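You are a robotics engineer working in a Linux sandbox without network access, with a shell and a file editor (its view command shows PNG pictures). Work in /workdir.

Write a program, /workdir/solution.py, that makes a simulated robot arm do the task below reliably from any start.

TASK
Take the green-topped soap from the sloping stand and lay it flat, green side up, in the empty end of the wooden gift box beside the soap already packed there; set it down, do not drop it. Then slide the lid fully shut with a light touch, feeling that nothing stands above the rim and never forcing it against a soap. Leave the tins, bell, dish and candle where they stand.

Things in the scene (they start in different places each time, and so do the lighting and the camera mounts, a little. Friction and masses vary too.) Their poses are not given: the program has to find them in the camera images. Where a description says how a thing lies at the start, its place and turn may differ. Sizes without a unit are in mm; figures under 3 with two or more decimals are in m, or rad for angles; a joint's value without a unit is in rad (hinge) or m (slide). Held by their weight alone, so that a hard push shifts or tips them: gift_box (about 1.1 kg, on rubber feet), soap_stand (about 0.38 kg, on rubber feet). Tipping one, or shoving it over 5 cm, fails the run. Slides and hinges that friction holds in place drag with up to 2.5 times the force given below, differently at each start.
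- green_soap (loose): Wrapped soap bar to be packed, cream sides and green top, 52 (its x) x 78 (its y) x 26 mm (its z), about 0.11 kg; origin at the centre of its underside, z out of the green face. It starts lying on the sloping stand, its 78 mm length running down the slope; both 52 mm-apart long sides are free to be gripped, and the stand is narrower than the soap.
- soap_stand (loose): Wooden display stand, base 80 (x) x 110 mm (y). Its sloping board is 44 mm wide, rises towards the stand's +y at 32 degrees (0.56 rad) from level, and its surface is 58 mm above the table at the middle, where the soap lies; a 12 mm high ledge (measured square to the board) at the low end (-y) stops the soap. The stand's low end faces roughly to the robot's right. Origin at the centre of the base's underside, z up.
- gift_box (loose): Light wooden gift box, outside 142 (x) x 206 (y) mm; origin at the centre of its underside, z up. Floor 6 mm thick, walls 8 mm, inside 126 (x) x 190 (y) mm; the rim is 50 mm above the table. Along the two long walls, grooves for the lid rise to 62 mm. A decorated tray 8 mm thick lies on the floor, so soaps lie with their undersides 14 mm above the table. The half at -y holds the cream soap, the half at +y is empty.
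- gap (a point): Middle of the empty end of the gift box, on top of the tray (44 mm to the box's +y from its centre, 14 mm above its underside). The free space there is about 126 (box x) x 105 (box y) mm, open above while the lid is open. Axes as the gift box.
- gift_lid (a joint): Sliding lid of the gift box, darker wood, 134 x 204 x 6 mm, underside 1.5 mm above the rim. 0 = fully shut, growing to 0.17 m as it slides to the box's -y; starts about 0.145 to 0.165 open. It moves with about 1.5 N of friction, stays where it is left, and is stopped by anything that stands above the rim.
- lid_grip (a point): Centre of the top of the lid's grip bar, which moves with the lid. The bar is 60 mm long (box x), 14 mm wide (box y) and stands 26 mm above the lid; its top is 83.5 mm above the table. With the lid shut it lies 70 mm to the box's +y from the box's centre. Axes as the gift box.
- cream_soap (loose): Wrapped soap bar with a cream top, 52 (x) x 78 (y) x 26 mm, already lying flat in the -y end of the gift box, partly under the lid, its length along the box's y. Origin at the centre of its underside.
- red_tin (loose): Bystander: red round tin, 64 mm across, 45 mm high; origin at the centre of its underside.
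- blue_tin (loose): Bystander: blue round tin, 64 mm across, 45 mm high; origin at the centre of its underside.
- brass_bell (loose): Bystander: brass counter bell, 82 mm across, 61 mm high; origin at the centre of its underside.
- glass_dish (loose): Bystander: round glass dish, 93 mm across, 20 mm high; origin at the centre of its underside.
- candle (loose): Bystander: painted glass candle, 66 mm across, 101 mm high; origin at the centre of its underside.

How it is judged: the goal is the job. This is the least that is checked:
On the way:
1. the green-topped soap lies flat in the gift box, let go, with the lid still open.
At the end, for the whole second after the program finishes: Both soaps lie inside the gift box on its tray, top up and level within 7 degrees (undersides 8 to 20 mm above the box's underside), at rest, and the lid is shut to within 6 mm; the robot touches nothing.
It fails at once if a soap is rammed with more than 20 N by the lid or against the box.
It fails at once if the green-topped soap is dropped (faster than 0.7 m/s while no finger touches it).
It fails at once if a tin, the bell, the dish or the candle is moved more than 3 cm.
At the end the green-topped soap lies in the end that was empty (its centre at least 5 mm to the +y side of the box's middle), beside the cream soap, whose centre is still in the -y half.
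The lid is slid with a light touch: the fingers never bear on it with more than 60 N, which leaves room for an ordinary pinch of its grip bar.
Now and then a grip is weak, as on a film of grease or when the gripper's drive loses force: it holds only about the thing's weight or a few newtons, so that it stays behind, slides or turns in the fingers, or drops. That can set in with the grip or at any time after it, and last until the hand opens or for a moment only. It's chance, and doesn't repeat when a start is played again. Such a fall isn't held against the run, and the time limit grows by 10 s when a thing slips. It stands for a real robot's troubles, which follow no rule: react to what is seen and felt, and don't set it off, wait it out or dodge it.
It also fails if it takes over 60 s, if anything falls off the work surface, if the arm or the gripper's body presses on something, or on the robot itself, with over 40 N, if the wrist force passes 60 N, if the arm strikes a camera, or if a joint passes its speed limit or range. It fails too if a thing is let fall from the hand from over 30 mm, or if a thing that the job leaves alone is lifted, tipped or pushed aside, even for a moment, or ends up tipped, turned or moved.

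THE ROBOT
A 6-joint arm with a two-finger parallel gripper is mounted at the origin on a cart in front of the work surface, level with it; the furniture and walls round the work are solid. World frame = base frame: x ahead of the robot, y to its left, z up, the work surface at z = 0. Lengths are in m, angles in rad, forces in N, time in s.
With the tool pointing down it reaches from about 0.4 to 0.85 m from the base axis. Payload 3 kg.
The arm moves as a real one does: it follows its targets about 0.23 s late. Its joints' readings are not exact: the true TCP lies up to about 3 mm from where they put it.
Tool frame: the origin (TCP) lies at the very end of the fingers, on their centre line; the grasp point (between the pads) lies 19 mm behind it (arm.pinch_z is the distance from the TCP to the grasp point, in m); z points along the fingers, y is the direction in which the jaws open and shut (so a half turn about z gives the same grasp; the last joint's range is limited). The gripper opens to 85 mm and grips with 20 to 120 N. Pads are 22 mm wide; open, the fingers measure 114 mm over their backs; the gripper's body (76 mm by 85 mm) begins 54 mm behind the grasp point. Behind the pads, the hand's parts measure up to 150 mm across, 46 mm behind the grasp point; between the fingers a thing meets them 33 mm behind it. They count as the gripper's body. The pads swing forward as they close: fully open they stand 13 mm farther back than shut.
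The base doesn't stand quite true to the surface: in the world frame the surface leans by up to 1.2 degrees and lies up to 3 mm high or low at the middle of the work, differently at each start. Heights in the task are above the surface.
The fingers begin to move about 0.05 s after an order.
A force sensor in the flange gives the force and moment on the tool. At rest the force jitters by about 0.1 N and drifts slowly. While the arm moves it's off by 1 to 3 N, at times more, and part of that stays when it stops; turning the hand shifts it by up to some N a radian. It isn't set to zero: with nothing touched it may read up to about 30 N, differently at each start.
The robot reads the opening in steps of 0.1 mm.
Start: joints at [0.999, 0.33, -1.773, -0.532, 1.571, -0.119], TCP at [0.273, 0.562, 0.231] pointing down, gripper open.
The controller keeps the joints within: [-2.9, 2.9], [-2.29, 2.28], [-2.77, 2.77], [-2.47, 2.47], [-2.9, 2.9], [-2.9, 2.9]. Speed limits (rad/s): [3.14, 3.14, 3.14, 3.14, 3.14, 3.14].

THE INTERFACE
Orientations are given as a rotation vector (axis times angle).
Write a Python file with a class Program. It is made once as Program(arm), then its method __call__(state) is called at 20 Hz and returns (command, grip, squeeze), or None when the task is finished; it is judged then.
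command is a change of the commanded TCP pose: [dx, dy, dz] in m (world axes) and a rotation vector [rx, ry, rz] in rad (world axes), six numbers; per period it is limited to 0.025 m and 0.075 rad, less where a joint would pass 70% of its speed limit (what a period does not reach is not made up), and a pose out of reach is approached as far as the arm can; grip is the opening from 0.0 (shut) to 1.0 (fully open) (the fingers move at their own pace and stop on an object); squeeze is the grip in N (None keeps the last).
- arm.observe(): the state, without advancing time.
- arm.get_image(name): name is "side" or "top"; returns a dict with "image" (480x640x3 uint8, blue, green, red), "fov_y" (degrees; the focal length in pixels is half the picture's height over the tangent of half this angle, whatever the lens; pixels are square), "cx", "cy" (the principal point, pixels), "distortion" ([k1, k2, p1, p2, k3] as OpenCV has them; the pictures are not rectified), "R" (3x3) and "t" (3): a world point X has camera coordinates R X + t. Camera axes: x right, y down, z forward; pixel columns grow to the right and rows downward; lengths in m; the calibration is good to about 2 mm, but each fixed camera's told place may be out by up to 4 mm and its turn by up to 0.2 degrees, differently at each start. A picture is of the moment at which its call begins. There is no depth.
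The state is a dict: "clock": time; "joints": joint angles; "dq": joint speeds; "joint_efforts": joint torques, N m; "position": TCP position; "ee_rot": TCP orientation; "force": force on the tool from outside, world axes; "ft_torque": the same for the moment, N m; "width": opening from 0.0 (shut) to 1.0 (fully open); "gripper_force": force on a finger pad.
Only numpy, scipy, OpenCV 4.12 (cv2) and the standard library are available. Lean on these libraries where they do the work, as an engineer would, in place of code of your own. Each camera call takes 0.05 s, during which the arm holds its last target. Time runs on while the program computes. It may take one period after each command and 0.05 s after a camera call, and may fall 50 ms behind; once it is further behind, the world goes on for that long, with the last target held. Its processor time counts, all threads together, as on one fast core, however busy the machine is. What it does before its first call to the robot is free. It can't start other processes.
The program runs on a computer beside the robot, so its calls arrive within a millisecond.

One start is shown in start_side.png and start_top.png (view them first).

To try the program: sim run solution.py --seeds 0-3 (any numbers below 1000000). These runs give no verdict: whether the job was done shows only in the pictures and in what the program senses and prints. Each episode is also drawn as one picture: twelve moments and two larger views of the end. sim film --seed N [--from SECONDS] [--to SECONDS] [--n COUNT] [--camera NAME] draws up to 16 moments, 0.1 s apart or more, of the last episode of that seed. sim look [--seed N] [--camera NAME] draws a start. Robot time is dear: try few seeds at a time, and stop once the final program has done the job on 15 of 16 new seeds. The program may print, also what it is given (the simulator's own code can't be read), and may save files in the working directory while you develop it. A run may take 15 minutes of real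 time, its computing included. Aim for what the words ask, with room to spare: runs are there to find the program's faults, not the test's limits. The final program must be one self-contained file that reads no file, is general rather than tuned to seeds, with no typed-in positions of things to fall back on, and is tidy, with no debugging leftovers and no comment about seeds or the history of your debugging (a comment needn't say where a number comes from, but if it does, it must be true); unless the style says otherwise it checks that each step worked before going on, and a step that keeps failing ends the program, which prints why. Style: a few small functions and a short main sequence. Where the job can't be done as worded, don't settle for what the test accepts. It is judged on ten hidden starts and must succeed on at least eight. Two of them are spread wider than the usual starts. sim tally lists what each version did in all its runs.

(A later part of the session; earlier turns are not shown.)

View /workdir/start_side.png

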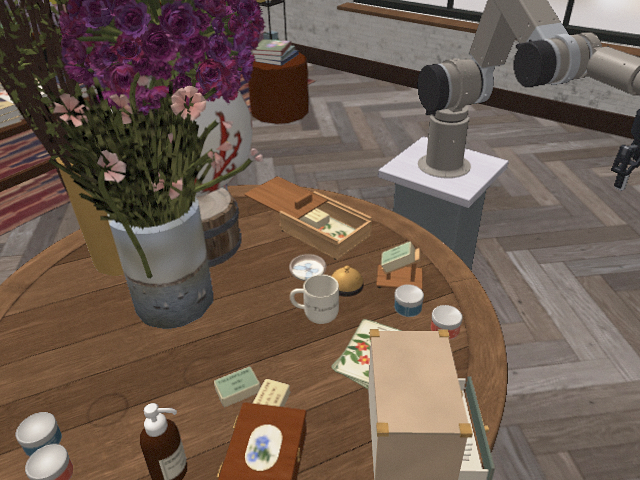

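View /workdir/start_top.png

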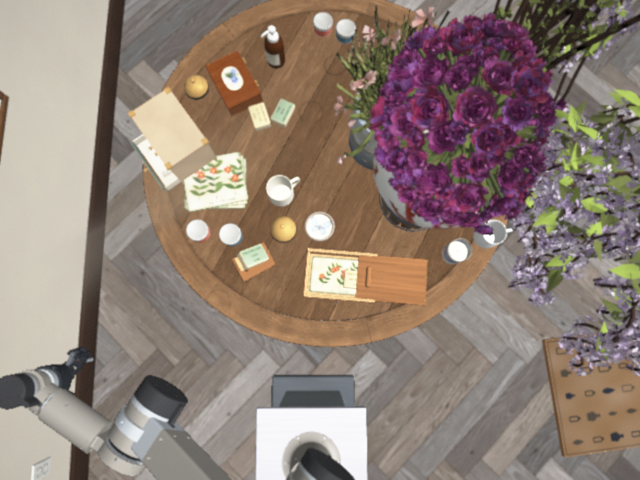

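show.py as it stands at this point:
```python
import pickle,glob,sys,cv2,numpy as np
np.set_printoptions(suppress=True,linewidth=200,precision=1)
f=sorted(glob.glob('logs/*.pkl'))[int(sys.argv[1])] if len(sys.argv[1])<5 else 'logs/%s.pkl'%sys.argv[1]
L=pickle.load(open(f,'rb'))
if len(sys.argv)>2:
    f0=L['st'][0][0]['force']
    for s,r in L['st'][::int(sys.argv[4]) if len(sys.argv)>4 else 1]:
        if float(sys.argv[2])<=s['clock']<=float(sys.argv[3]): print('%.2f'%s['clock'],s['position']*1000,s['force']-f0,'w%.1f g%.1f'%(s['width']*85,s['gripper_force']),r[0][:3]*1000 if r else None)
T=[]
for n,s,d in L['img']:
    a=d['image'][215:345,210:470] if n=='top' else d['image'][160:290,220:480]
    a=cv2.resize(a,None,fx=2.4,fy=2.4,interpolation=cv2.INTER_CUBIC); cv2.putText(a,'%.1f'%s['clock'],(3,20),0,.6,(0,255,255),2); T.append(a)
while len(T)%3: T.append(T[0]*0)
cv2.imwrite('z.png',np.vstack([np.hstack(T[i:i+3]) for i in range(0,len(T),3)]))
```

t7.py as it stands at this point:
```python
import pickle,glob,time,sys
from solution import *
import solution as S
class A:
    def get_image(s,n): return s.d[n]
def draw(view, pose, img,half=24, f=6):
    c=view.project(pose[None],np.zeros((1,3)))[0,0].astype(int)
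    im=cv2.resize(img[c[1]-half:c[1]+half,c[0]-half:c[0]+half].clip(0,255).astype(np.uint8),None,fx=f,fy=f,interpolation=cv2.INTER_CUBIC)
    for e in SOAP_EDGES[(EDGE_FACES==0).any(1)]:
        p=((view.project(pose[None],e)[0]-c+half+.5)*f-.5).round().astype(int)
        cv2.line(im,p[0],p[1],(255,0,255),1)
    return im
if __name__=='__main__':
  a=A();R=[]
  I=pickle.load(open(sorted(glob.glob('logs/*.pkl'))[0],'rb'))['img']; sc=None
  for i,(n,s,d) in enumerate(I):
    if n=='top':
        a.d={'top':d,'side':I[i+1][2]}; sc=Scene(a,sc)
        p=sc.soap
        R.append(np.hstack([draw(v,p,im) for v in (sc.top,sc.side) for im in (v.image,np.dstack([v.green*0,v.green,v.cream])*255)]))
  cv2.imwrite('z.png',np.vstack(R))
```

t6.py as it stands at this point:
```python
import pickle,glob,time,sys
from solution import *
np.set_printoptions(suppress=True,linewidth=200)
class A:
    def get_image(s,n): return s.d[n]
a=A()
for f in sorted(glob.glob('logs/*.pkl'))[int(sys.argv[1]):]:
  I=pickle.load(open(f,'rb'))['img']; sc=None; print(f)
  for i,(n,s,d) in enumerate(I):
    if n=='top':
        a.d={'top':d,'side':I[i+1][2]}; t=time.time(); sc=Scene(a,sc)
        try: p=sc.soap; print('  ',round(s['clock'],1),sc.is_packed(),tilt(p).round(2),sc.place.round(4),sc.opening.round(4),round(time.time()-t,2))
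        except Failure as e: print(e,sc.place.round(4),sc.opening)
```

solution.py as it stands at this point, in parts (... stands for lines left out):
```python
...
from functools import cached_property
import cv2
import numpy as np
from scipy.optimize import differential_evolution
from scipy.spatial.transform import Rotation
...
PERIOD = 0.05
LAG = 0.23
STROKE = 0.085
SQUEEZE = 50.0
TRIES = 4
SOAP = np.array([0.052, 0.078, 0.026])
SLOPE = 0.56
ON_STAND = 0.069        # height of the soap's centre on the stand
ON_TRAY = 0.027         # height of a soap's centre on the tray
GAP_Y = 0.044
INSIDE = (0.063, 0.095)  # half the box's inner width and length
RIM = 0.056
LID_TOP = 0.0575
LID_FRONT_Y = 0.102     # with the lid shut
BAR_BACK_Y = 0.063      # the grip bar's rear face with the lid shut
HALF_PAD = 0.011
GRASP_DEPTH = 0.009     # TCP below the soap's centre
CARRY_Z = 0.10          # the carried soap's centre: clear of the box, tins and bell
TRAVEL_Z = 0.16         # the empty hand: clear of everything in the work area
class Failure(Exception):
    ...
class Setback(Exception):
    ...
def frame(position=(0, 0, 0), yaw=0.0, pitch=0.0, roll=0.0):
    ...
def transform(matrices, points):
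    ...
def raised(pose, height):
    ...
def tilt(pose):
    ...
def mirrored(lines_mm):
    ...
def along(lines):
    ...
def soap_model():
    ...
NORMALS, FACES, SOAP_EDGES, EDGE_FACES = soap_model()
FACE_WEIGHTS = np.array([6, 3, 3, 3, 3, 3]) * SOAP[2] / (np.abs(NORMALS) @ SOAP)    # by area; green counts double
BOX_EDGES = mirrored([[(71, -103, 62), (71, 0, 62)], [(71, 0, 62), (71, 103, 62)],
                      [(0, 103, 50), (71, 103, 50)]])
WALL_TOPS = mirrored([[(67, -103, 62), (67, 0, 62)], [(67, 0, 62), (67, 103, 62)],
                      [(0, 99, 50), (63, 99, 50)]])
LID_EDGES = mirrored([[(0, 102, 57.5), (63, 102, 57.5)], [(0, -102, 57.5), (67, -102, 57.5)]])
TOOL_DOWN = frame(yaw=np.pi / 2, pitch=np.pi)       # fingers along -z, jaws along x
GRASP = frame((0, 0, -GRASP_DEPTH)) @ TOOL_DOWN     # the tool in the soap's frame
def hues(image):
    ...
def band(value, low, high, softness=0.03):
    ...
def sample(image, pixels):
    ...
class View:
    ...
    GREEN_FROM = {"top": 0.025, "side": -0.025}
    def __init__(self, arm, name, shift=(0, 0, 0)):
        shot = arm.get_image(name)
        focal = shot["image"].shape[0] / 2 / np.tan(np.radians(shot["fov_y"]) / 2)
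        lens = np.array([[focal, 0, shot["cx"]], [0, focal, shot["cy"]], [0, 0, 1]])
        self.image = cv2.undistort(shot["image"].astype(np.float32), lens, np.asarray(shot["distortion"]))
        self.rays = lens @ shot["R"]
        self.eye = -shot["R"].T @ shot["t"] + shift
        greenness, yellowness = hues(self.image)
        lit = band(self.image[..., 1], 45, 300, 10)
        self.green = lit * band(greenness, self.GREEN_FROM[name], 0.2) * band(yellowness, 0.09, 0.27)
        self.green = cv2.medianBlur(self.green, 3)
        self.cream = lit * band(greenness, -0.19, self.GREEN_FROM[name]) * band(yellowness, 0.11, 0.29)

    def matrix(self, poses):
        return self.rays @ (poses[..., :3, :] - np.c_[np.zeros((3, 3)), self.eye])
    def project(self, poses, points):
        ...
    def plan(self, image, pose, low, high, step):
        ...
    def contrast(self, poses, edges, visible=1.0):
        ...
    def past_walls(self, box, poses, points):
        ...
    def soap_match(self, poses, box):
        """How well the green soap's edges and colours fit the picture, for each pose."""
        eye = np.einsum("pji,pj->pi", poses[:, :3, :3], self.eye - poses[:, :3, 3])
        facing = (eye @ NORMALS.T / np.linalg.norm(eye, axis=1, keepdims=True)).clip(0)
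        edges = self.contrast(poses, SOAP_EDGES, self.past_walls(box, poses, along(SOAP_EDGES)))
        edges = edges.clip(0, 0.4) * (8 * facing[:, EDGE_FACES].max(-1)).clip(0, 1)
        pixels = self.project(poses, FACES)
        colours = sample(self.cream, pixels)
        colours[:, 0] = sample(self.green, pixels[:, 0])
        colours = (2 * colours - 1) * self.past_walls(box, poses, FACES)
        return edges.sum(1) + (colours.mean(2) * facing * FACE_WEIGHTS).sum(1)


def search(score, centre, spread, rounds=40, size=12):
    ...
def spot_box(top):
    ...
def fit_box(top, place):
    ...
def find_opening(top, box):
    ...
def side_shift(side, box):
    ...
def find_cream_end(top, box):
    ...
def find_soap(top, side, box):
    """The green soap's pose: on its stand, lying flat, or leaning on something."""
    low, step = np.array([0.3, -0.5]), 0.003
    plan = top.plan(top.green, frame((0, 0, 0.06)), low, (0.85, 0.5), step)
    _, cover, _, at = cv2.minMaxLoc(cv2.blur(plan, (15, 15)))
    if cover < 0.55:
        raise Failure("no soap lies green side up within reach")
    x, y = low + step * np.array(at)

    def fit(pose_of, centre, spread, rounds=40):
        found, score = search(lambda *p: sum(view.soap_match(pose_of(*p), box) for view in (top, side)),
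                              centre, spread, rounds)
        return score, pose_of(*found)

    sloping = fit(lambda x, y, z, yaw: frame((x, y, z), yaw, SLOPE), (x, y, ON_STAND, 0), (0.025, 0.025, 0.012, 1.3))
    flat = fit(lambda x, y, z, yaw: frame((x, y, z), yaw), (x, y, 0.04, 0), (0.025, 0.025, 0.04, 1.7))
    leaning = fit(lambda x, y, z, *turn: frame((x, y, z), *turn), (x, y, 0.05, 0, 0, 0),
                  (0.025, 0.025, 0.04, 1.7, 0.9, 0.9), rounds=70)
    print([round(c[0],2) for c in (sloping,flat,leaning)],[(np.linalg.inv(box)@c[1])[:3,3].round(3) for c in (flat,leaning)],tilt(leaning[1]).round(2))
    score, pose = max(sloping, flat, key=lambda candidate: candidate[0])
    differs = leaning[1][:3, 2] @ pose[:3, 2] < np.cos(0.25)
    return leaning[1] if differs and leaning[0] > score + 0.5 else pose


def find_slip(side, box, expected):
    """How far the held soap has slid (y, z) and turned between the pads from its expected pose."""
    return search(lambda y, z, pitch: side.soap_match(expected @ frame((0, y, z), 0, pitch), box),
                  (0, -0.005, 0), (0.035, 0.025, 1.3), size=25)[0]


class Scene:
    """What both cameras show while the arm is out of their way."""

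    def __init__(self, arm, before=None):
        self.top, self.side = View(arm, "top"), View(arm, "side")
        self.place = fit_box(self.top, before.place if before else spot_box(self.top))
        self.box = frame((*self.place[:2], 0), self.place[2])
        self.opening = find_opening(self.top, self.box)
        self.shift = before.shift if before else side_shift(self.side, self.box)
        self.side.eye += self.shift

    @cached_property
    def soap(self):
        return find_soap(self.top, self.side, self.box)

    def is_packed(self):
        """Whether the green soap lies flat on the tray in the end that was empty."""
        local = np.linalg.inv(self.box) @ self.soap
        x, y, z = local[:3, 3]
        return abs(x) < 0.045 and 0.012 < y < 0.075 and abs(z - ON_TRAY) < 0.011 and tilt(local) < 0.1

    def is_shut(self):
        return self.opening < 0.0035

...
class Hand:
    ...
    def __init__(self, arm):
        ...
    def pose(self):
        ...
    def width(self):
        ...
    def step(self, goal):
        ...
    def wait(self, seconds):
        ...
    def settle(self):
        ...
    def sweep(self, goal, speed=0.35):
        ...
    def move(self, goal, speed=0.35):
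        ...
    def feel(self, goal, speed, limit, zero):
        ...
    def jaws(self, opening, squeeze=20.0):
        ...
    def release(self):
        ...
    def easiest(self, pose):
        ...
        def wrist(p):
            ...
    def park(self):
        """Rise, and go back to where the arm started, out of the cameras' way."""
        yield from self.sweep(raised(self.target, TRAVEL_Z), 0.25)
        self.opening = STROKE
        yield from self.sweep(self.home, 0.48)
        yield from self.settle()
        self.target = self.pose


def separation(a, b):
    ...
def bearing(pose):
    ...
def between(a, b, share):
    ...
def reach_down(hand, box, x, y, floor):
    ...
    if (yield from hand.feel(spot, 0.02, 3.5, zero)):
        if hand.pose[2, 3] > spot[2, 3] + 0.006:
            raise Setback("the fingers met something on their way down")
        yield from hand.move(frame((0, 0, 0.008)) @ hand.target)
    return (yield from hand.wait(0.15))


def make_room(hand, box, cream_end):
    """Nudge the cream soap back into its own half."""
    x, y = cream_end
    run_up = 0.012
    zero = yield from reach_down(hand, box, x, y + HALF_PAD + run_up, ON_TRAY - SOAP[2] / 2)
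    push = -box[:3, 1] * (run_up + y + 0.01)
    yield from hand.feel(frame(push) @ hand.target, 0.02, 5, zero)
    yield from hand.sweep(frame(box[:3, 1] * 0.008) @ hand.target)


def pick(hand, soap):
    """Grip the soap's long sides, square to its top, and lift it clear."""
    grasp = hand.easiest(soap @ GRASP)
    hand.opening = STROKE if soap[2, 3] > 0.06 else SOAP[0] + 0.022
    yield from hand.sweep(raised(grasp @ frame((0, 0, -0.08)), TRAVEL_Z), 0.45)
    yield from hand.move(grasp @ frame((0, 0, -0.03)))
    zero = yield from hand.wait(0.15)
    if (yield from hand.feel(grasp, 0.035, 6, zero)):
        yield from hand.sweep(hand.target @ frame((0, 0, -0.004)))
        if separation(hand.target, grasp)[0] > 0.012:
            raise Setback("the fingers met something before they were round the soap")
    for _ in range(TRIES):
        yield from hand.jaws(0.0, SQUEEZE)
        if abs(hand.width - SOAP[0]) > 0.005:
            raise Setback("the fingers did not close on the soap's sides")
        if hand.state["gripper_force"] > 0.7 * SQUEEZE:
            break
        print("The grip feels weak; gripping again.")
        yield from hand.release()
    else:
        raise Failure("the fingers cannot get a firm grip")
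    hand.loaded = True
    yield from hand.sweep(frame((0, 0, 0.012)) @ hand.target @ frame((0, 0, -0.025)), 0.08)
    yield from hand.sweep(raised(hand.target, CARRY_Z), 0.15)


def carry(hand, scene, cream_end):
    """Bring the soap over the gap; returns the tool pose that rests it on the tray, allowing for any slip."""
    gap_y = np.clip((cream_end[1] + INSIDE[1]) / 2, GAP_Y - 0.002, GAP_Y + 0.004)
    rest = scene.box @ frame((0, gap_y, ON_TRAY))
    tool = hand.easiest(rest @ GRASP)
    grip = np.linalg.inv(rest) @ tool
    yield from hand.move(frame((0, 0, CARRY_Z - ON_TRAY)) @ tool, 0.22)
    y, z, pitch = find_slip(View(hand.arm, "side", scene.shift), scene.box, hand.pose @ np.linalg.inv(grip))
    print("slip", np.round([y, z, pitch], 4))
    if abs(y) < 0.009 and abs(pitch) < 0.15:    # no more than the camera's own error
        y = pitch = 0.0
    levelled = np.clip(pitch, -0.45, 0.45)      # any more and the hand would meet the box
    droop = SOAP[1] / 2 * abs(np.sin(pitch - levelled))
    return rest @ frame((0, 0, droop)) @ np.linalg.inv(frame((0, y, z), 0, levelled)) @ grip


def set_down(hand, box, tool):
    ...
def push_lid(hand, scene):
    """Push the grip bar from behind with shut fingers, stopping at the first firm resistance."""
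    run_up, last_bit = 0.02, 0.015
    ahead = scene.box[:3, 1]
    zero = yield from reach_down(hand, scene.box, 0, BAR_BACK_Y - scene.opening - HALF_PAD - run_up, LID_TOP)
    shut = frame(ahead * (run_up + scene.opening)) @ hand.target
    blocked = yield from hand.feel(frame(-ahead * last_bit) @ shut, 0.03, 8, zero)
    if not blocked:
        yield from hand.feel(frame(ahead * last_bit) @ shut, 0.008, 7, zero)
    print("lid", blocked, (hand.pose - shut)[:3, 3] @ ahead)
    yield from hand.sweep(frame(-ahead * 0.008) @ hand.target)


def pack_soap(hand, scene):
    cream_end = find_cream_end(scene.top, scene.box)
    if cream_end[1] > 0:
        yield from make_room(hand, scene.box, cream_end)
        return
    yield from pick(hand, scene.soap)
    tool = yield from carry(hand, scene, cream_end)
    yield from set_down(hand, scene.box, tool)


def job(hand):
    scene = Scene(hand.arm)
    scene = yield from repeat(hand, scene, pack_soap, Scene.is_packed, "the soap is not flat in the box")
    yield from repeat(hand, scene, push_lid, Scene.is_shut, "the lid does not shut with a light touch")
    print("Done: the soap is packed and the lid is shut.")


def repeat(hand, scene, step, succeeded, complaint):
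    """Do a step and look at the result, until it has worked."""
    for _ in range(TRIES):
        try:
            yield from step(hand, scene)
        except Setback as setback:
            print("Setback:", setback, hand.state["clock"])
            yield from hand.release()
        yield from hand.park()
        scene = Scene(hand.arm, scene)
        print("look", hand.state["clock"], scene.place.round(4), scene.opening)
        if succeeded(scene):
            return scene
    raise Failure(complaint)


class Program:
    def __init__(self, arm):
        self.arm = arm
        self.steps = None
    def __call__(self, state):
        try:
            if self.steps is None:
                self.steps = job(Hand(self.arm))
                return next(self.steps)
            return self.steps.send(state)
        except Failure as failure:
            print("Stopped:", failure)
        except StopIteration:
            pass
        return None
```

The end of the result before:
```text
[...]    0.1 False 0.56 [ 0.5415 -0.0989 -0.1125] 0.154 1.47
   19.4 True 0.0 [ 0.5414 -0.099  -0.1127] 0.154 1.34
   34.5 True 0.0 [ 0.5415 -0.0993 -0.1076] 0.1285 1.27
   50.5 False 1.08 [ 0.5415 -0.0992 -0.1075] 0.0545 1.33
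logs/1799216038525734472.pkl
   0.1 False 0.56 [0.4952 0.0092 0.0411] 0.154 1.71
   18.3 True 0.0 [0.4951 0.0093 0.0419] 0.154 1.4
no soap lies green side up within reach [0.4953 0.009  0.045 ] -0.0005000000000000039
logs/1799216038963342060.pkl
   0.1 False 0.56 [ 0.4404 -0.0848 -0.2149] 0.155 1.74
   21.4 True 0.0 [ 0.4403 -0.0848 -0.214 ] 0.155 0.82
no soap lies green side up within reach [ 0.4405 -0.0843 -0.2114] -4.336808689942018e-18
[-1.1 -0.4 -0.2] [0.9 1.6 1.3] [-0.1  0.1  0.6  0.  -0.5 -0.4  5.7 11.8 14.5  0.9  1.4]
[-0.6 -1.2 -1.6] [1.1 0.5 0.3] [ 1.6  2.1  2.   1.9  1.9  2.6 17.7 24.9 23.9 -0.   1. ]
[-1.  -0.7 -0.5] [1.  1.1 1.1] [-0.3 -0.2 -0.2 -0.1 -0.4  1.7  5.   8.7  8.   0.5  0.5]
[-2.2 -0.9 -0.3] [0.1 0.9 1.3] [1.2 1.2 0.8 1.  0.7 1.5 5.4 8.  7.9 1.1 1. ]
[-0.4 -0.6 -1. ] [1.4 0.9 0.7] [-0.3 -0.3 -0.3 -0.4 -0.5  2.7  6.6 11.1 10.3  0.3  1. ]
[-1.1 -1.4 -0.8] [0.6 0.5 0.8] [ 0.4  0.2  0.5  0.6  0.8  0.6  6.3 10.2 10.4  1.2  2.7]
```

```bash
cd /workdir; sed -i '/print(\[round(c\[0\]/d' solution.py; cat solution.py tail.txt > dev.py; for s in 5 10 29 104; do sim run dev.py --seeds $s-$s; done; sim tally | tail -2
```

```text
seed 5: ran (40.27 s, 2.47 s of it while the program computed)
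  peaks (forces smoothed over 0.04 s; joint_speed as a share of its limit): {'wrist_N': 9.78, 'joint_speed': 0.45}
  printed:
    slip [0.0076 0.0022 0.1044]
    touch 0.002094790543485759 [ 0.32120141  0.61133903 -0.02530039]
    look 19.8917 [ 0.5414 -0.0989 -0.1125] 0.154
    lid False -0.0035295856278529246
    look 38.8 [ 0.5413 -0.0988 -0.1105] -4.336808689942018e-18
    Done: the soap is packed and the lid is shut.
    /workdir/logs/1799216244981832532.pkl 38.8
seed 5 drawn, picture: /workdir/pics/film_28_5.png
1 run
seed 10: ran (57.92 s, 3.12 s of it while the program computed)
  peaks (forces smoothed over 0.04 s; joint_speed as a share of its limit): {'wrist_N': 1.67, 'joint_speed': 0.3}
  printed:
    look 14.3167 [ 0.5122 -0.2026 -0.1747] 0.157
    look 28.025 [ 0.5122 -0.2028 -0.1748] 0.1565
    look 41.7583 [ 0.5123 -0.2029 -0.1793] 0.1565
    look 55.9333 [ 0.5122 -0.2026 -0.1748] 0.157
    Stopped: the soap is not flat in the box
    /workdir/logs/1799216323645005040.pkl 55.9333
seed 10 drawn, picture: /workdir/pics/film_29_10.png
1 run
seed 29: ran (56.72 s, 2.72 s of it while the program computed)
  peaks (forces smoothed over 0.04 s; joint_speed as a share of its limit): {'wrist_N': 1.64, 'joint_speed': 0.38}
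  printed:
    look 14.45 [ 0.4701 -0.1086 -0.1133] 0.1655
    look 28.025 [ 0.4701 -0.1086 -0.1132] 0.1655
    look 41.3 [ 0.4701 -0.1086 -0.1131] 0.1655
    look 54.8333 [ 0.4701 -0.1086 -0.1115] 0.1655
    Stopped: the soap is not flat in the box
    /workdir/logs/1799216430985966963.pkl 54.8333
seed 29 drawn, picture: /workdir/pics/film_30_29.png
1 run
seed 104: ran (38.32 s, 1.42 s of it while the program computed)
  peaks (forces smoothed over 0.04 s; joint_speed as a share of its limit): {'wrist_N': 11.02, 'joint_speed': 0.38}
  printed:
    slip [0.008  0.0055 0.0045]
    touch 0.007006845801418058 [0.12751159 0.380705   0.02001372]
    look 17.5083 [ 0.5885 -0.0421 -0.1874] 0.161
    lid False -0.0018980255540964265
    look 36.8583 [ 0.5884 -0.0425 -0.1875] 0.0004999999999999952
    Done: the soap is packed and the lid is shut.
    /workdir/logs/1799216538096888736.pkl 36.8583
seed 104 drawn, picture: /workdir/pics/film_31_104.png
1 run
version 6, dev.py: 4 runs, on seeds 5,10,29,104; peak wrist force 11 N, highest fall 0 mm, largest shift of a thing to be left alone 0 mm
The program as it stands hasn't run.
```

```bash
cd /workdir; python3 show.py -2 0 14.5 5
```

View /workdir/z.png

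```text
0.00 [273.4 561.8 230.7] [0. 0. 0.] w85.0 g0.0 [ 0.1 -0.3 -0. ]
0.65 [273.4 561.8 231. ] [ 0.2  0.  -0.3] w58.8 g0.0 [ 1.2 -3.6 -0.4]
0.90 [276.4 550.9 230.3] [0.7 0.7 0.6] w20.1 g0.0 [ 2.2 -6.7 -0.8]
1.15 [285.8 524.2 227.2] [0.2 0.3 0.1] w0.0 g0.0 [ 3.  -9.4 -1.1]
1.40 [299.2 484.  222.8] [ 0.  -0.7  0.6] w0.0 g0.0 [  3.8 -11.6  -1.3]
1.65 [316.7 431.5 216.9] [ 1.7 -1.3 -1.9] w0.0 g0.0 [  4.3 -13.2  -1.5]
1.90 [337.3 369.4 209.9] [ 0.8 -2.6  0.3] w0.0 g0.0 [  4.6 -14.1  -1.6]
2.15 [359.7 301.3 202.1] [ 1.3 -3.4  0. ] w0.0 g0.0 [  4.6 -14.3  -1.6]
2.40 [382.8 230.7 193.9] [ 0.4 -5.1 -0.4] w0.0 g0.0 [  4.4 -13.7  -1.6]
2.65 [405.4 161.3 186.4] [-1.2 -4.8 -0.8] w0.0 g0.0 [  4.  -12.3  -1.4]
2.90 [426.9  96.7 182.2] [-2.4 -7.   0. ] w0.0 g0.0 [  3.4 -10.4  -1.2]
3.15 [440.6  40.5 171.8] [-3.5 -6.8  0.1] w0.0 g0.0 [ 2.5 -7.8 -0.9]
3.40 [455.   -4.5 166.8] [-4.2 -6.7 -0.9] w0.0 g0.0 [ 1.6 -4.9 -0.6]
3.65 [465.7 -36.2 163.5] [-4.9 -5.5 -0.4] w0.0 g0.0 [ 0.5 -1.6 -0.2]
3.90 [472.5 -53.1 161. ] [-5.6 -5.6  0.6] w0.0 g0.0 [  0.    0.  -11.9]
4.15 [479.7 -58.4 138.1] [-5.2 -6.2  1. ] w0.0 g0.0 [  0.    0.  -11.9]
4.40 [480.3 -59.1  77.2] [-5.2 -6.1 -0.8] w0.0 g0.0 [0. 0. 0.]
4.65 [477.8 -58.4  57.2] [-5.1 -5.7 -0.4] w0.0 g0.0 [0. 0. 0.]
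4.90 [475.4 -58.   53.5] [-4.9 -6.3  1. ] w0.0 g0.0 [0. 0. 0.]
5.15 [474.7 -57.8  52.8] [-4.6 -6.2 -0.1] w0.0 g0.0 [ 0.  0. -1.]
5.40 [474.5 -57.8  49.7] [-5.2 -6.1  0.2] w0.0 g0.0 [ 0.  0. -1.]
5.65 [474.4 -57.7  44.9] [-4.9 -5.7 -0.1] w0.0 g0.0 [ 0.  0. -1.]
5.90 [474.2 -57.7  39.8] [-4.9 -5.4  0.5] w0.0 g0.0 [ 0.  0. -1.]
6.15 [473.8 -57.6  34.6] [-4.9 -6.7  0.6] w0.0 g0.0 [ 0.  0. -1.]
6.40 [473.3 -57.4  29.4] [-5.6 -5.9  0.4] w0.0 g0.0 [0. 0. 0.]
6.65 [472.7 -57.3  25.5] [-4.9 -6.6  0.1] w0.0 g0.0 [0. 0. 0.]
6.90 [473.8 -57.6  25.4] [-5.5 -6.3  0. ] w0.0 g0.0 [-0.1 -1.   0. ]
7.15 [474.  -59.8  25.5] [-5.3 -6.2  0.3] w0.0 g0.0 [-0.1 -1.   0. ]
7.40 [473.6 -65.   25.6] [-4.8 -5.3  0.4] w0.0 g0.0 [-0.1 -1.   0. ]
7.65 [473.1 -70.2  25.7] [-5.6 -5.7 -0.1] w0.0 g0.0 [-0.1 -1.   0. ]
7.90 [472.7 -75.2  25.8] [-5.7 -5.7 -0.3] w0.0 g0.0 [-0.1 -1.   0. ]
8.15 [472.2 -80.2  26. ] [-5.  -5.9 -0.2] w0.0 g0.1 [-0.1 -1.   0. ]
8.40 [471.8 -85.2  26.2] [-5.4 -5.6 -0.5] w0.0 g0.1 [-0.1 -1.   0. ]
8.65 [471.2 -90.2  26.1] [-5.2 -4.6 -0.6] w0.0 g0.2 [-0.1 -1.   0. ]
8.90 [470.3 -95.1  25.8] [-5.  -5.7  0.5] w0.0 g0.2 [-0.1 -1.   0. ]
9.15 [ 469.7 -100.    25.8] [-5.4 -5.3  0.4] w0.0 g0.2 [-0.1 -1.   0. ]
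9.40 [ 469.  -104.9   25.5] [-6.  -5.1  0.6] w0.0 g0.2 [0. 0. 0.]
9.65 [ 468.7 -106.9   25.4] [-5.2 -6.1  0.4] w0.0 g0.2 [0.3 2.5 0. ]
9.90 [ 468.9 -105.8   25.3] [-5.4 -5.8 -0.1] w0.0 g0.0 [0.  0.  5.6]
10.15 [ 470.3 -101.6   36.6] [-4.3 -5.1 -1.5] w0.0 g0.0 [ 0.   0.  12.2]
10.40 [ 468.5 -100.3   80.2] [-5.8 -6.7 -1.1] w0.0 g0.0 [0.  0.  9.2]
10.65 [ 468.9 -100.3  131.7] [-5.9 -5.9 -0.7] w0.0 g0.0 [-0.1  0.4  0. ]
10.90 [468.  -98.7 154.2] [-5.  -6.6 -0.9] w28.2 g0.0 [-1.1  3.8  0.4]
11.15 [468.7 -87.5 164. ] [-4.7 -6.9  0.9] w65.0 g0.0 [-2.1  7.1  0.8]
11.40 [458.8 -58.5 165.9] [-4.  -7.3 -0. ] w85.0 g0.0 [-3.  10.   1.1]
11.65 [446.3 -15.3 170.6] [-3.6 -6.8 -0.5] w85.0 g0.0 [-3.7 12.4  1.3]
11.90 [430.1  41.  176.6] [-3.5 -7.7 -0.8] w85.0 g0.0 [-4.2 14.1  1.5]
12.15 [410.5 107.3 183.2] [-1.  -7.1  0.5] w85.0 g0.0 [-4.5 15.1  1.6]
12.40 [385.6 179.  187.7] [ 0.1 -6.8 -0.1] w85.0 g0.0 [-4.5 15.2  1.6]
12.65 [364.1 254.  199. ] [ 1.2 -6.  -0.4] w85.0 g0.0 [-4.3 14.6  1.6]
12.90 [342.2 327.7 207.4] [ 1.9 -6.1  0.2] w85.0 g0.0 [-3.9 13.2  1.4]
13.15 [321.6 396.5 215.2] [ 0.8 -3.  -0.4] w85.0 g0.0 [-3.3 11.   1.2]
13.40 [303.5 456.6 221.9] [ 1.2 -1.1 -1. ] w85.0 g0.0 [-2.5  8.3  0.9]
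13.65 [288.8 504.8 227.2] [-0.1 -0.7 -0.4] w85.0 g0.0 [-1.5  5.2  0.6]
13.90 [278.5 538.3 230.8] [ 0.7 -1.  -0.1] w85.0 g0.0 [-0.5  1.8  0.2]
14.15 [274.3 556.8 231.6] [ 0.4 -0.5 -0.5] w85.0 g0.0 [0. 0. 0.]
14.40 [273.7 561.1 231.3] [ 0.2 -1.1  0.4] w85.0 g0.0 [0. 0. 0.]
```

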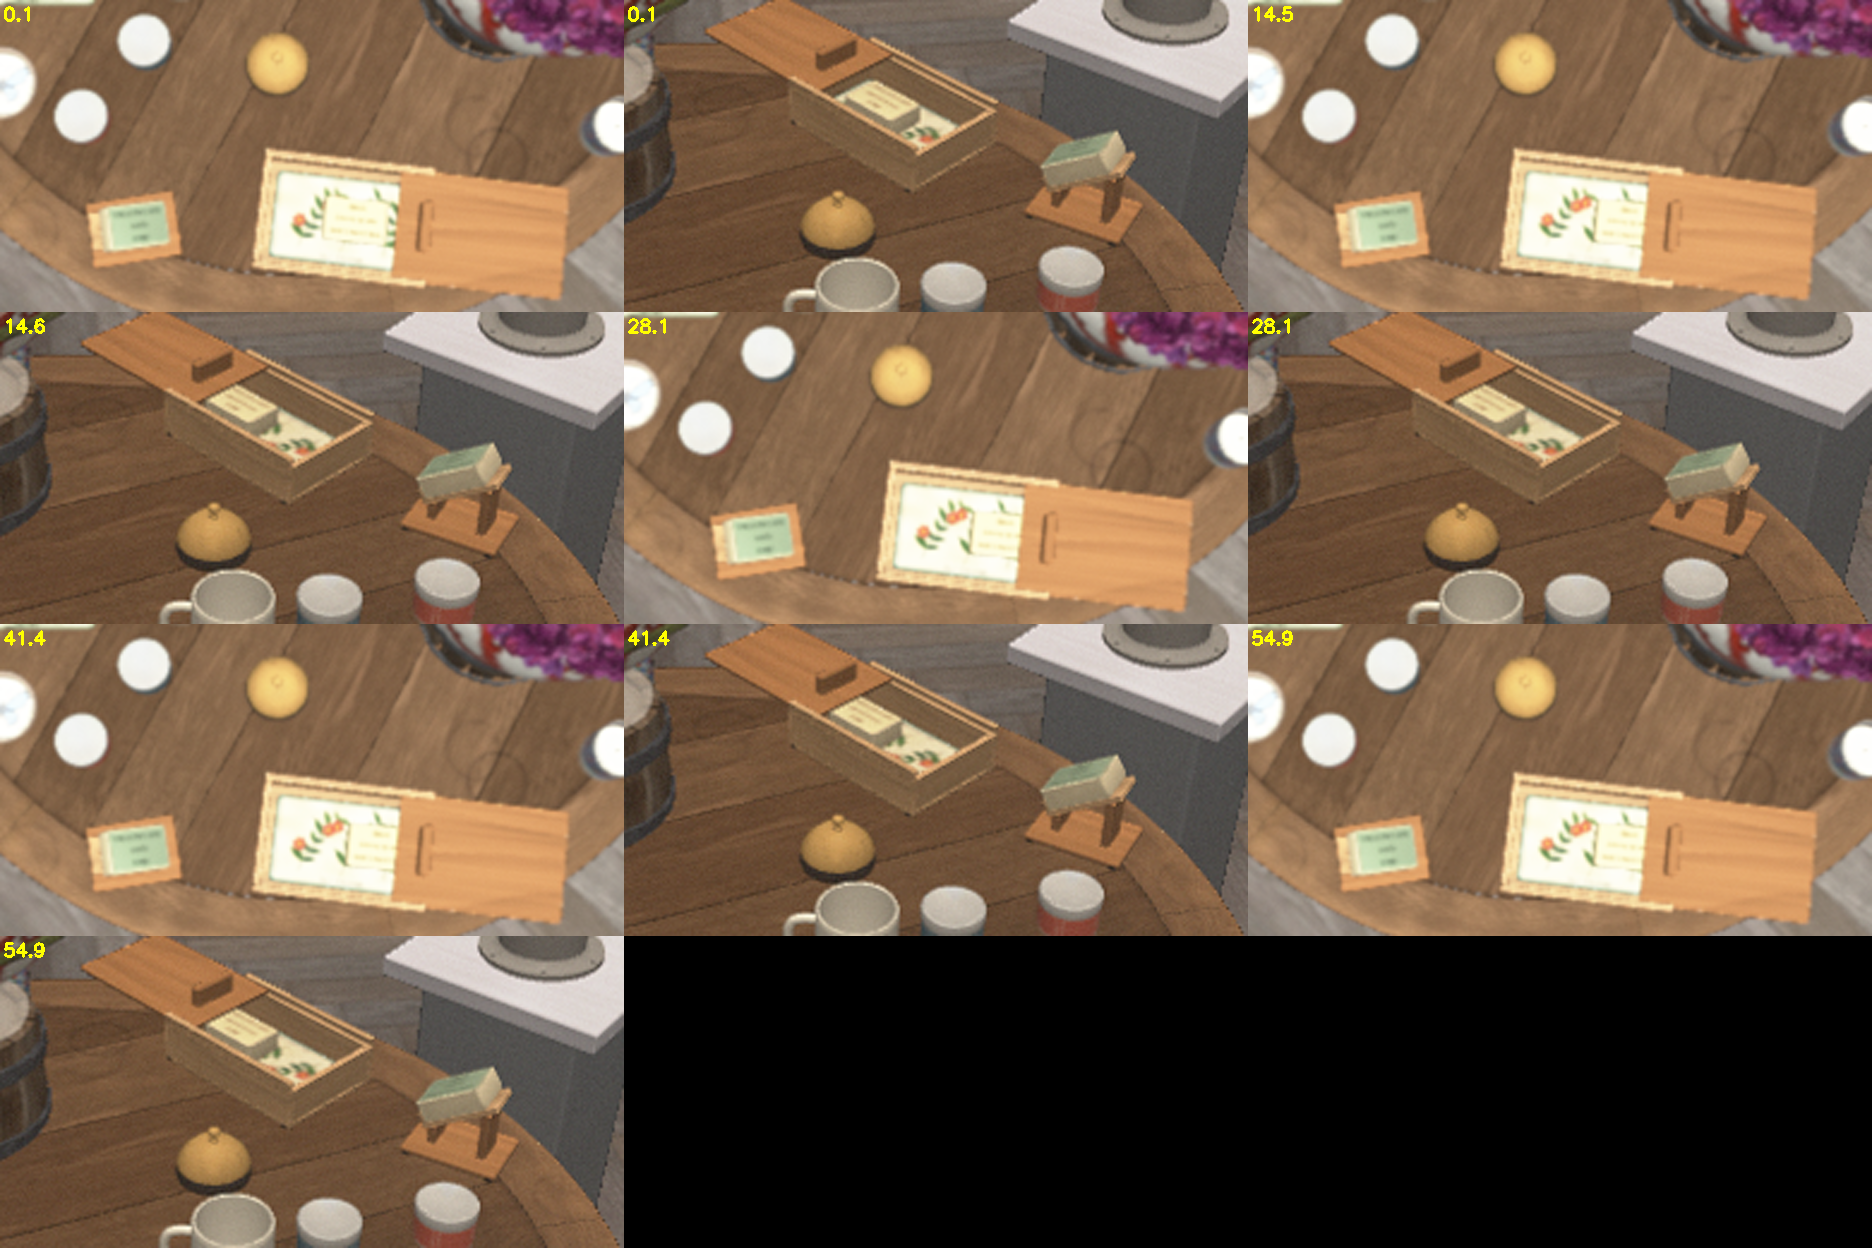

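```bash
cd /workdir; cat > t8.py <<'E'
import pickle,glob,time,sys
from solution import *
from t7 import A,draw
np.set_printoptions(suppress=True,linewidth=200)
a=A();R=[]
for f in sorted(glob.glob('logs/*.pkl'))[int(sys.argv[1]):]:
  I=pickle.load(open(f,'rb'))['img']; sc=None
  for i,(n,s,d) in enumerate(I):
    if n=='top' and sc is None: a.d={'top':d,'side':I[i+1][2]}; sc=Scene(a)
    if n=='side' and I[i-1][0]=='side':
        a.d={'side':d}; v=View(a,'side',sc.shift)
        p=frame(s['position']); p[:3,:3]=Rotation.from_rotvec(s['ee_rot']).as_matrix()
        e=p@np.linalg.inv(GRASP)
        if e[0,0]<0: e=e@frame(yaw=np.pi)
        t=time.time(); y,z,pi=find_slip(v,sc.box,e); print(f,np.round([y*1000,z*1000,pi],2),round(time.time()-t,2))
        q=e@frame((0,y,z),0,pi)
        R.append(np.hstack([draw(v,q,v.image*1.3,22,5),draw(v,q,np.dstack([getattr(v,'clear',v.green*0),v.green,v.cream])*255,22,5)]))
while len(R)%4: R.append(R[0]*0)
cv2.imwrite('z.png',np.vstack([np.hstack(R[i:i+4]) for i in range(0,len(R),4)]))
E
python3 t8.py 0
```

View /workdir/z.png

```text
logs/1799215493492926161.pkl [ 1.03 -3.57  0.08] 0.19
logs/1799215493492926161.pkl [ -4.34 -11.14  -0.03] 0.23
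logs/1799215493492926161.pkl [ 1.36 -8.77  0.27] 0.26
logs/1799215845857335406.pkl [ 3.68 -2.6   0.08] 0.25
logs/1799215846139037586.pkl [9.14 4.31 0.03] 0.14
logs/1799216037792242505.pkl [ 1.97 -4.16  0.04] 0.2
logs/1799216038354874020.pkl [ 2.22  2.16 -0.  ] 0.22
logs/1799216038525734472.pkl [0.66 0.61 0.05] 0.23
logs/1799216038963342060.pkl [ 7.39  8.87 -0.03] 0.2
logs/1799216244981832532.pkl [2.36 2.53 0.  ] 0.22
logs/1799216538096888736.pkl [8.36 5.6  0.01] 0.17
```

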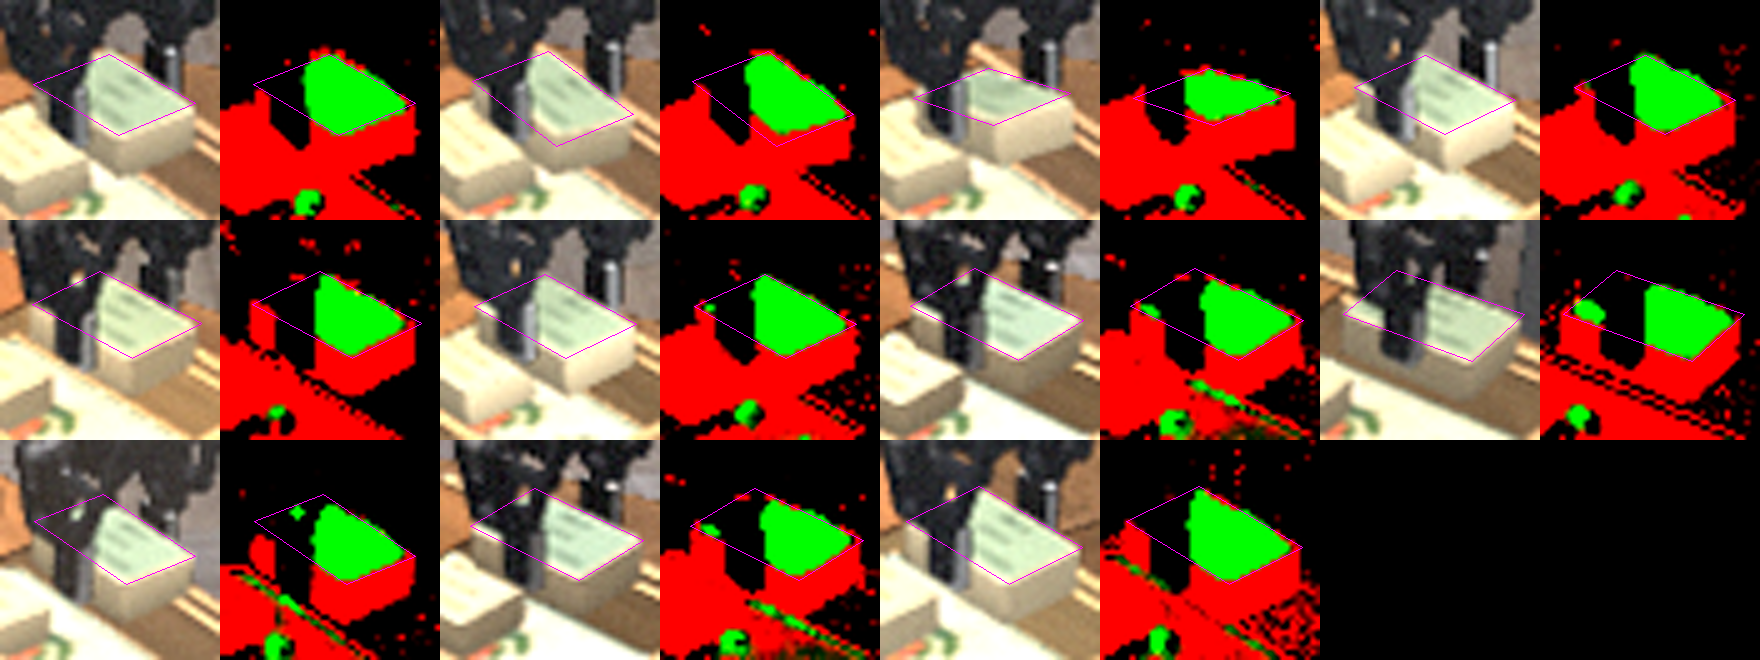

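```bash
cd /workdir; python3 - <<'E'
s=open('solution.py').read()
s=s.replace('''        lit = band(self.image[..., 1], 45, 300, 10)
        self.green = lit * band(greenness, self.GREEN_FROM[name], 0.2) * band(yellowness, 0.09, 0.27)
        self.green = cv2.medianBlur(self.green, 3)
        self.cream = lit * band(greenness, -0.19, self.GREEN_FROM[name]) * band(yellowness, 0.11, 0.29)
''','''        lit = band(self.image[..., 1], 45, 300, 10)
        green = lit * band(greenness, self.GREEN_FROM[name], 0.2) * band(yellowness, 0.09, 0.27)
        cream = lit * band(greenness, -0.19, self.GREEN_FROM[name]) * band(yellowness, 0.11, 0.29)
        finger = (self.image[..., 1] < 130) & (yellowness < 0.09)       # dark grey: the soap may be behind it
        self.green = cv2.medianBlur(green, 3)
        self.green_odds, self.cream_odds = (np.where(finger, 0, 2 * colour - 1) for colour in (self.green, cream))
''')
s=s.replace('''        colours = sample(self.cream, pixels)
        colours[:, 0] = sample(self.green, pixels[:, 0])
        colours = (2 * colours - 1) * self.past_walls(box, poses, FACES)
''','''        colours = sample(self.cream_odds, pixels)
        colours[:, 0] = sample(self.green_odds, pixels[:, 0])
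        colours *= self.past_walls(box, poses, FACES)
''')
s=s.replace("(0, -0.005, 0), (0.035, 0.025, 1.3), size=25)","(0, -0.005, 0), (0.035, 0.025, 1.3), size=40)")
s=s.replace('''    if abs(y) < 0.009 and abs(pitch) < 0.15:    # no more than the camera's own error
        y = pitch = 0.0
''','''    y, z, pitch = y * (abs(y) > 0.012), min(z, 0), pitch * (abs(pitch) > 0.2)    # less is measuring error
''')
s=s.replace('''        yield from self.sweep(self.home, 0.48)
''','''        heading = np.arctan2(self.target[1, 1], self.target[0, 1]) + bearing(self.home) - bearing(self.target)
        yield from self.sweep(frame(self.home[:3, 3], heading) @ TOOL_DOWN, 0.48)
''')
s=s.replace('''    push = -box[:3, 1] * (run_up + y + 0.01)
    yield from hand.feel(frame(push) @ hand.target, 0.02, 5, zero)''','''    push = -box[:3, 1] * (run_up + y + 0.017)
    yield from hand.feel(frame(push) @ hand.target, 0.02, 3.5, zero)''')
s=s.replace("run_up = 0.012","run_up = 0.015").replace("cream_end[1] > 0:","cream_end[1] > 0.002:")
open('solution.py','w').write(s)
E
sed -i "s/getattr(v,'clear',v.green\*0),v.green,v.cream/v.green*0,v.green,v.cream_odds/" t8.py; python3 t8.py 0; python3 t6.py 0 | grep -v logs
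```

```text
logs/1799215493492926161.pkl [ 1.   -3.32  0.07] 0.36
logs/1799215493492926161.pkl [ -4.69 -10.31  -0.06] 0.37
logs/1799215493492926161.pkl [ 1.21 -8.85  0.27] 0.36
logs/1799215845857335406.pkl [ 3.23 -2.69  0.07] 0.32
logs/1799215846139037586.pkl [ 6.74  4.64 -0.02] 0.34
logs/1799216037792242505.pkl [ 1.95 -4.23  0.04] 0.36
logs/1799216038354874020.pkl [ 1.8   1.6  -0.02] 0.36
logs/1799216038525734472.pkl [-0.01  0.85  0.03] 0.37
logs/1799216038963342060.pkl [ 7.16  9.04 -0.03] 0.33
logs/1799216244981832532.pkl [2.25 2.49 0.  ] 0.35
logs/1799216538096888736.pkl [ 8.15  5.76 -0.  ] 0.32
   0.1 False 0.56 [ 0.5508 -0.1846 -0.249 ] 0.1635 1.62
   18.9 True 0.0 [ 0.5509 -0.1846 -0.2513] 0.1635 1.33
   35.3 True 0.0 [ 0.5508 -0.1847 -0.2508] 0.1635 1.29
   51.0 True 0.0 [ 0.5508 -0.1847 -0.2508] 0.1635 1.3
   0.1 False 0.56 [ 0.5121 -0.1907 -0.2044] 0.1545 1.81
   0.1 False 0.56 [ 0.5092 -0.0765 -0.1759] 0.1635 1.26
   19.2 True 0.0 [ 0.5087 -0.0761 -0.1732] 0.1635 1.03
   0.1 False 0.56 [ 0.5121 -0.1907 -0.2044] 0.1545 1.94
   22.7 True 0.0 [ 0.5121 -0.1907 -0.2043] 0.1545 1.29
   36.2 True 0.0 [ 0.5121 -0.1907 -0.2044] 0.1545 1.08
   0.1 False 0.56 [ 0.5415 -0.0989 -0.1125] 0.154 1.01
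   19.4 True 0.0 [ 0.5414 -0.099  -0.1127] 0.154 0.79
   34.5 True 0.0 [ 0.5415 -0.0993 -0.1076] 0.1285 0.82
   50.5 False 1.08 [ 0.5415 -0.0992 -0.1075] 0.0545 0.8
   0.1 False 0.56 [0.4952 0.0092 0.0411] 0.154 1.04
   18.3 True 0.0 [0.4951 0.0093 0.0419] 0.154 0.78
no soap lies green side up within reach [0.4953 0.009  0.045 ] -0.0005000000000000039
   0.1 False 0.56 [ 0.4404 -0.0848 -0.2149] 0.155 0.99
   21.4 True 0.0 [ 0.4403 -0.0848 -0.214 ] 0.155 0.95
no soap lies green side up within reach [ 0.4405 -0.0843 -0.2114] -4.336808689942018e-18
   0.1 False 0.56 [ 0.5415 -0.0989 -0.1125] 0.154 1.58
   19.9 True 0.0 [ 0.5414 -0.0989 -0.1125] 0.154 0.8
   38.9 False 1.06 [ 0.5413 -0.0988 -0.1105] -0.0 1.0
   0.1 False 0.56 [ 0.5122 -0.2029 -0.1747] 0.1565 1.14
   14.4 False 0.56 [ 0.5122 -0.2026 -0.1747] 0.157 1.07
   28.1 False 0.56 [ 0.5122 -0.2028 -0.1748] 0.1565 1.05
   41.8 False 0.56 [ 0.5123 -0.2029 -0.1793] 0.1565 1.42
   56.0 False 0.56 [ 0.5122 -0.2026 -0.1748] 0.157 1.37
   0.1 False 0.56 [ 0.47   -0.1087 -0.1144] 0.1655 1.71
   14.5 False 0.56 [ 0.4701 -0.1086 -0.1133] 0.1655 1.39
   28.1 False 0.56 [ 0.4701 -0.1086 -0.1132] 0.1655 1.36
   41.4 False 0.56 [ 0.4701 -0.1086 -0.1131] 0.1655 1.33
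   54.9 False 0.56 [ 0.4701 -0.1086 -0.1115] 0.1655 1.34
   0.1 False 0.56 [ 0.5885 -0.0422 -0.1875] 0.161 1.16
   17.6 True 0.0 [ 0.5885 -0.0421 -0.1874] 0.161 0.82
no soap lies green side up within reach [ 0.5884 -0.0425 -0.1875] 0.0004999999999999952
```

```bash
cd /workdir; python3 - <<'E'
import re
s=open('solution.py').read()
s=re.sub(r'\n *print\("(slip|touch|lid|look)".*','',s)
s=s.replace("TRIES = 4","TRIES = 3")
s=s.replace('''    _, cover, _, at = cv2.minMaxLoc(cv2.blur(plan, (15, 15)))
    if cover < 0.55:
        raise Failure("no soap lies green side up within reach")
    x, y = low + step * np.array(at)
''','''    x, y = low + step * np.array(cv2.minMaxLoc(cv2.blur(plan, (15, 15)))[3])
''')
s=s.replace('''    return leaning[1] if differs and leaning[0] > score + 0.5 else pose
''','''    if differs and leaning[0] > score + 0.5:
        score, pose = leaning
    if score < 8 or top.greenery(pose) < 0.6:
        raise Failure("no soap lies green side up within reach")
    return pose
''')
s=s.replace('''top.greenery(pose) < 0.6''','''sample(top.green, top.project(pose[None], FACES[0])).mean() < 0.6''')
s=s.replace('''    def is_packed(self):''','''    @cached_property
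    def cream_end(self):
        return find_cream_end(self.top, self.box)

    def has_room(self):
        return self.cream_end[1] < 0.002

    def is_packed(self):''')
s=s.replace('''def make_room(hand, box, cream_end):
    """Nudge the cream soap back into its own half."""
    x, y = cream_end
''','''def make_room(hand, scene):
    """Nudge the cream soap back into its own half."""
    box, (x, y) = scene.box, scene.cream_end
''')
s=s.replace("def carry(hand, scene, cream_end)","def carry(hand, scene)").replace("np.clip((cream_end[1]","np.clip((scene.cream_end[1]")
s=s.replace('''    grasp = hand.easiest(soap @ GRASP)
    hand.opening = STROKE if soap[2, 3] > 0.06 else SOAP[0] + 0.022
''','''    grasp = hand.easiest(raised(soap @ GRASP, 0.008))
    hand.opening = opening = STROKE if soap[2, 3] > RIM else SOAP[0] + 0.022
''')
s=s.replace('''gripping again.")
        yield from hand.release()''','''gripping again.")
        yield from hand.jaws(opening)''')
s=s.replace('''    blocked = yield from hand.feel(frame(-ahead * last_bit) @ shut, 0.03, 8, zero)
    if not blocked:
''','''    if (yield from hand.feel(frame(-ahead * last_bit) @ shut, 0.03, 8, zero)):
        print("The lid meets something; backing off.")
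    else:
''')
a=s.index('def pack_soap'); b=s.index('class Program')
s=s[:a]+'''def pack_soap(hand, scene):
    yield from pick(hand, scene.soap)
    tool = yield from carry(hand, scene)
    yield from set_down(hand, scene.box, tool)


def ensure(achieved, step, hand, scene, complaint):
    """Do a step and look again until the cameras show that its aim is achieved; returns the last look."""
    for _ in range(TRIES):
        if achieved(scene):
            break
        try:
            yield from step(hand, scene)
        except Setback as setback:
            print(f"Setback: {setback}.")
            yield from hand.release()
        yield from hand.park()
        scene = Scene(hand.arm, scene)
    if not achieved(scene):
        raise Failure(complaint)
    return scene


def job(hand):
    scene = Scene(hand.arm)
    scene = yield from ensure(Scene.has_room, make_room, hand, scene, "the cream soap stays in the way")
    scene = yield from ensure(Scene.is_packed, pack_soap, hand, scene, "the soap is not flat in the box")
    yield from ensure(Scene.is_shut, push_lid, hand, scene, "the lid does not shut with a light touch")
    print("Done: the soap is packed and the lid is shut.")


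'''+s[b:]
s=s.replace('print("Stopped:", failure)','print(f"Stopped: {failure}.")')
open('solution.py','w').write(s)
E
cat >> tail.txt <<'E'
_fs=find_slip
def find_slip(*a):
    r=_fs(*a); print('slip',r.round(4)); return r
_fo=find_soap
def find_soap(t,s,b):
    r=_fo(t,s,b); print('soap',(np.linalg.inv(b)@r)[:3,3].round(4),tilt(r).round(2),'score',(t.soap_match(r[None],b)+s.soap_match(r[None],b)).round(1)); return r
_op=find_opening
def find_opening(*a):
    r=_op(*a); print('opening',r.round(4)); return r
_feel=Hand.feel
def _f(s,g,*a):
    r=yield from _feel(s,g,*a)
    if r: print('felt %.1f'%s.state['clock'],(s.pose-g)[:3,3].round(4),(s.state['force']-a[2]).round(1))
    return r
Hand.feel=_f
E
python3 t6.py 0 | grep -v logs | grep -v "True\|0.56"
cat > tA.txt <<'E'
# first try: lay the soap crosswise on the table between stand and box
_ps=pack_soap; _n=[0]
def pack_soap(hand,scene):
    _n[0]+=1
    if _n[0]>1: yield from _ps(hand,scene); return
    yield from pick(hand,scene.soap)
    m=0.55*scene.soap[:3,3]+0.45*(scene.box@[0,.1,0,1])[:3]
    tool=hand.easiest(frame((m[0],m[1]-.015,.013),1.1)@GRASP)
    yield from hand.move(raised(tool,.1),.25)
    yield from hand.move(frame((0,0,.02))@tool)
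    z=yield from hand.wait(.15)
    yield from hand.feel(frame((0,0,-.02))@tool,.012,2.5,z)
    yield from hand.release()
E
cat > tB.txt <<'E'
# first try: leave the soap leaning on the cream soap
_ps=pack_soap; _n=[0]
def pack_soap(hand,scene):
    _n[0]+=1
    if _n[0]>1: yield from _ps(hand,scene); return
    yield from pick(hand,scene.soap)
    tool=hand.easiest(scene.box@frame((0,.018,.05),0,-.25)@GRASP)
    yield from hand.move(raised(tool,.1),.25)
    yield from hand.move(frame((0,0,.015))@tool)
    z=yield from hand.wait(.15)
    yield from hand.feel(frame((0,0,-.03))@tool,.012,2.5,z)
    yield from hand.release()
E
cat > tC.txt <<'E'
# aim too near the end wall; first lid push stops short
_sd=set_down
def set_down(hand,box,tool):
    yield from _sd(hand,box,frame(box[:3,1]*.019)@tool)
_pl=push_lid; _n=[0]
def push_lid(hand,scene):
    _n[0]+=1
    if _n[0]>1: yield from _pl(hand,scene); return
    ahead=scene.box[:3,1]
    z=yield from reach_down(hand, scene.box, 0, BAR_BACK_Y - scene.opening - HALF_PAD - .02, LID_TOP)
    yield from hand.feel(frame(ahead*(.02+scene.opening-.008))@hand.target,.04,8,z)
    yield from hand.sweep(frame(-ahead * 0.008) @ hand.target)
E
for p in A:9 B:3 C:6; do cat solution.py tail.txt t${p%:*}.txt > dev.py; sim run dev.py --seeds ${p#*:}-${p#*:}; done;  cat solution.py tail.txt > dev.py; sim run dev.py --seeds 10-10
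```

```text
no soap lies green side up within reach [ 0.5415 -0.0992 -0.1075] 0.0545
no soap lies green side up within reach [0.4953 0.009  0.045 ] -0.0005000000000000039
no soap lies green side up within reach [ 0.4405 -0.0843 -0.2114] -4.336808689942018e-18
no soap lies green side up within reach [ 0.5413 -0.0988 -0.1105] -4.336808689942018e-18
no soap lies green side up within reach [ 0.5884 -0.0425 -0.1875] 0.0004999999999999952
seed 9: ran (26.95 s, 1.55 s of it while the program computed)
  peaks (forces smoothed over 0.04 s; joint_speed as a share of its limit): {'wrist_N': 16.53, 'joint_speed': 0.36}
  printed:
    opening 0.1465
    soap [0.1491 0.427  0.0658] 0.56 score [14.3]
    felt 12.3 [0.0012 0.     0.0183] [-3.3  0.  17.9]
    opening 0.1465
    soap [0.0808 0.2709 0.0115] 0.0 score [16.8]
    Stopped: the arm cannot reach its pose.
    /workdir/logs/1799216833628556455.pkl 25.65
seed 9 drawn, picture: /workdir/pics/film_32_9.png
1 run
seed 3: ran (51.19 s, 2.59 s of it while the program computed)
  peaks (forces smoothed over 0.04 s; joint_speed as a share of its limit): {'wrist_N': 10.38, 'joint_speed': 0.37}
  printed:
    opening 0.154
    soap [0.0773 0.2148 0.0697] 0.56 score [14.2]
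    felt 11.2 [-0.0008  0.      0.0265] [-1.6  1.8 10.9]
    opening 0.154
    soap [-0.0025  0.0184  0.041 ] 0.41 score [15.7]
    slip [ 0.0036  0.0029 -0.0005]
    felt 29.1 [-0.      0.0006  0.0253] [-1.4  1.2  5.9]
    opening 0.154
    soap [-0.0011  0.045   0.0284] 0.0 score [12.]
    felt 46.6 [ 0.0009 -0.0137 -0.0001] [ 0.4 -8.4  2.4]
    opening -0.0
    Done: the soap is packed and the lid is shut.
    /workdir/logs/1799216893830712923.pkl 49.7167
seed 3 drawn, picture: /workdir/pics/film_33_3.png
1 run
seed 6: ran (48.91 s, 1.76 s of it while the program computed)
  peaks (forces smoothed over 0.04 s; joint_speed as a share of its limit): {'wrist_N': 11.54, 'joint_speed': 0.39}
  printed:
    opening 0.147
    soap [-0.0297  0.2718  0.068 ] 0.56 score [15.1]
    slip [0.0051 0.0014 0.0068]
    felt 11.0 [0.0015 0.0001 0.0289] [-3.1 -1.  11. ]
    felt 13.2 [0.0003 0.0002 0.0287] [-1.  -2.   9.3]
    felt 19.4 [0.0006 0.0001 0.0253] [-1.4  0.   8.5]
    opening 0.147
    soap [0.0003 0.0486 0.0275] 0.0 score [13.2]
    opening 0.0065
    felt 44.1 [-0.0012 -0.0176 -0.0002] [ 0.6 -8.2 -0.1]
    opening 0.001
    Done: the soap is packed and the lid is shut.
    /workdir/logs/1799217000593723340.pkl 47.4333
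seed 6 drawn, picture: /workdir/pics/film_34_6.png
1 run
seed 10: ran (53.89 s, 1.94 s of it while the program computed)
  peaks (forces smoothed over 0.04 s; joint_speed as a share of its limit): {'wrist_N': 7.19, 'joint_speed': 0.37}
  printed:
    opening 0.1565
    opening 0.1565
    soap [-0.0519  0.416   0.0706] 0.56 score [13.3]
    slip [0.0024 0.0035 0.0228]
    felt 29.9 [0.0002 0.0001 0.0228] [-2.2  1.1  6.7]
    opening 0.157
    soap [-0.0004  0.0442  0.0277] 0.0 score [10.3]
    felt 48.5 [-0.0033 -0.0178 -0.0001] [-0.4 -6.7  1. ]
    opening -0.0005
    Done: the soap is packed and the lid is shut.
    /workdir/logs/1799217096054718881.pkl 52.425
seed 10 drawn, picture: /workdir/pics/film_35_10.png
1 run
```

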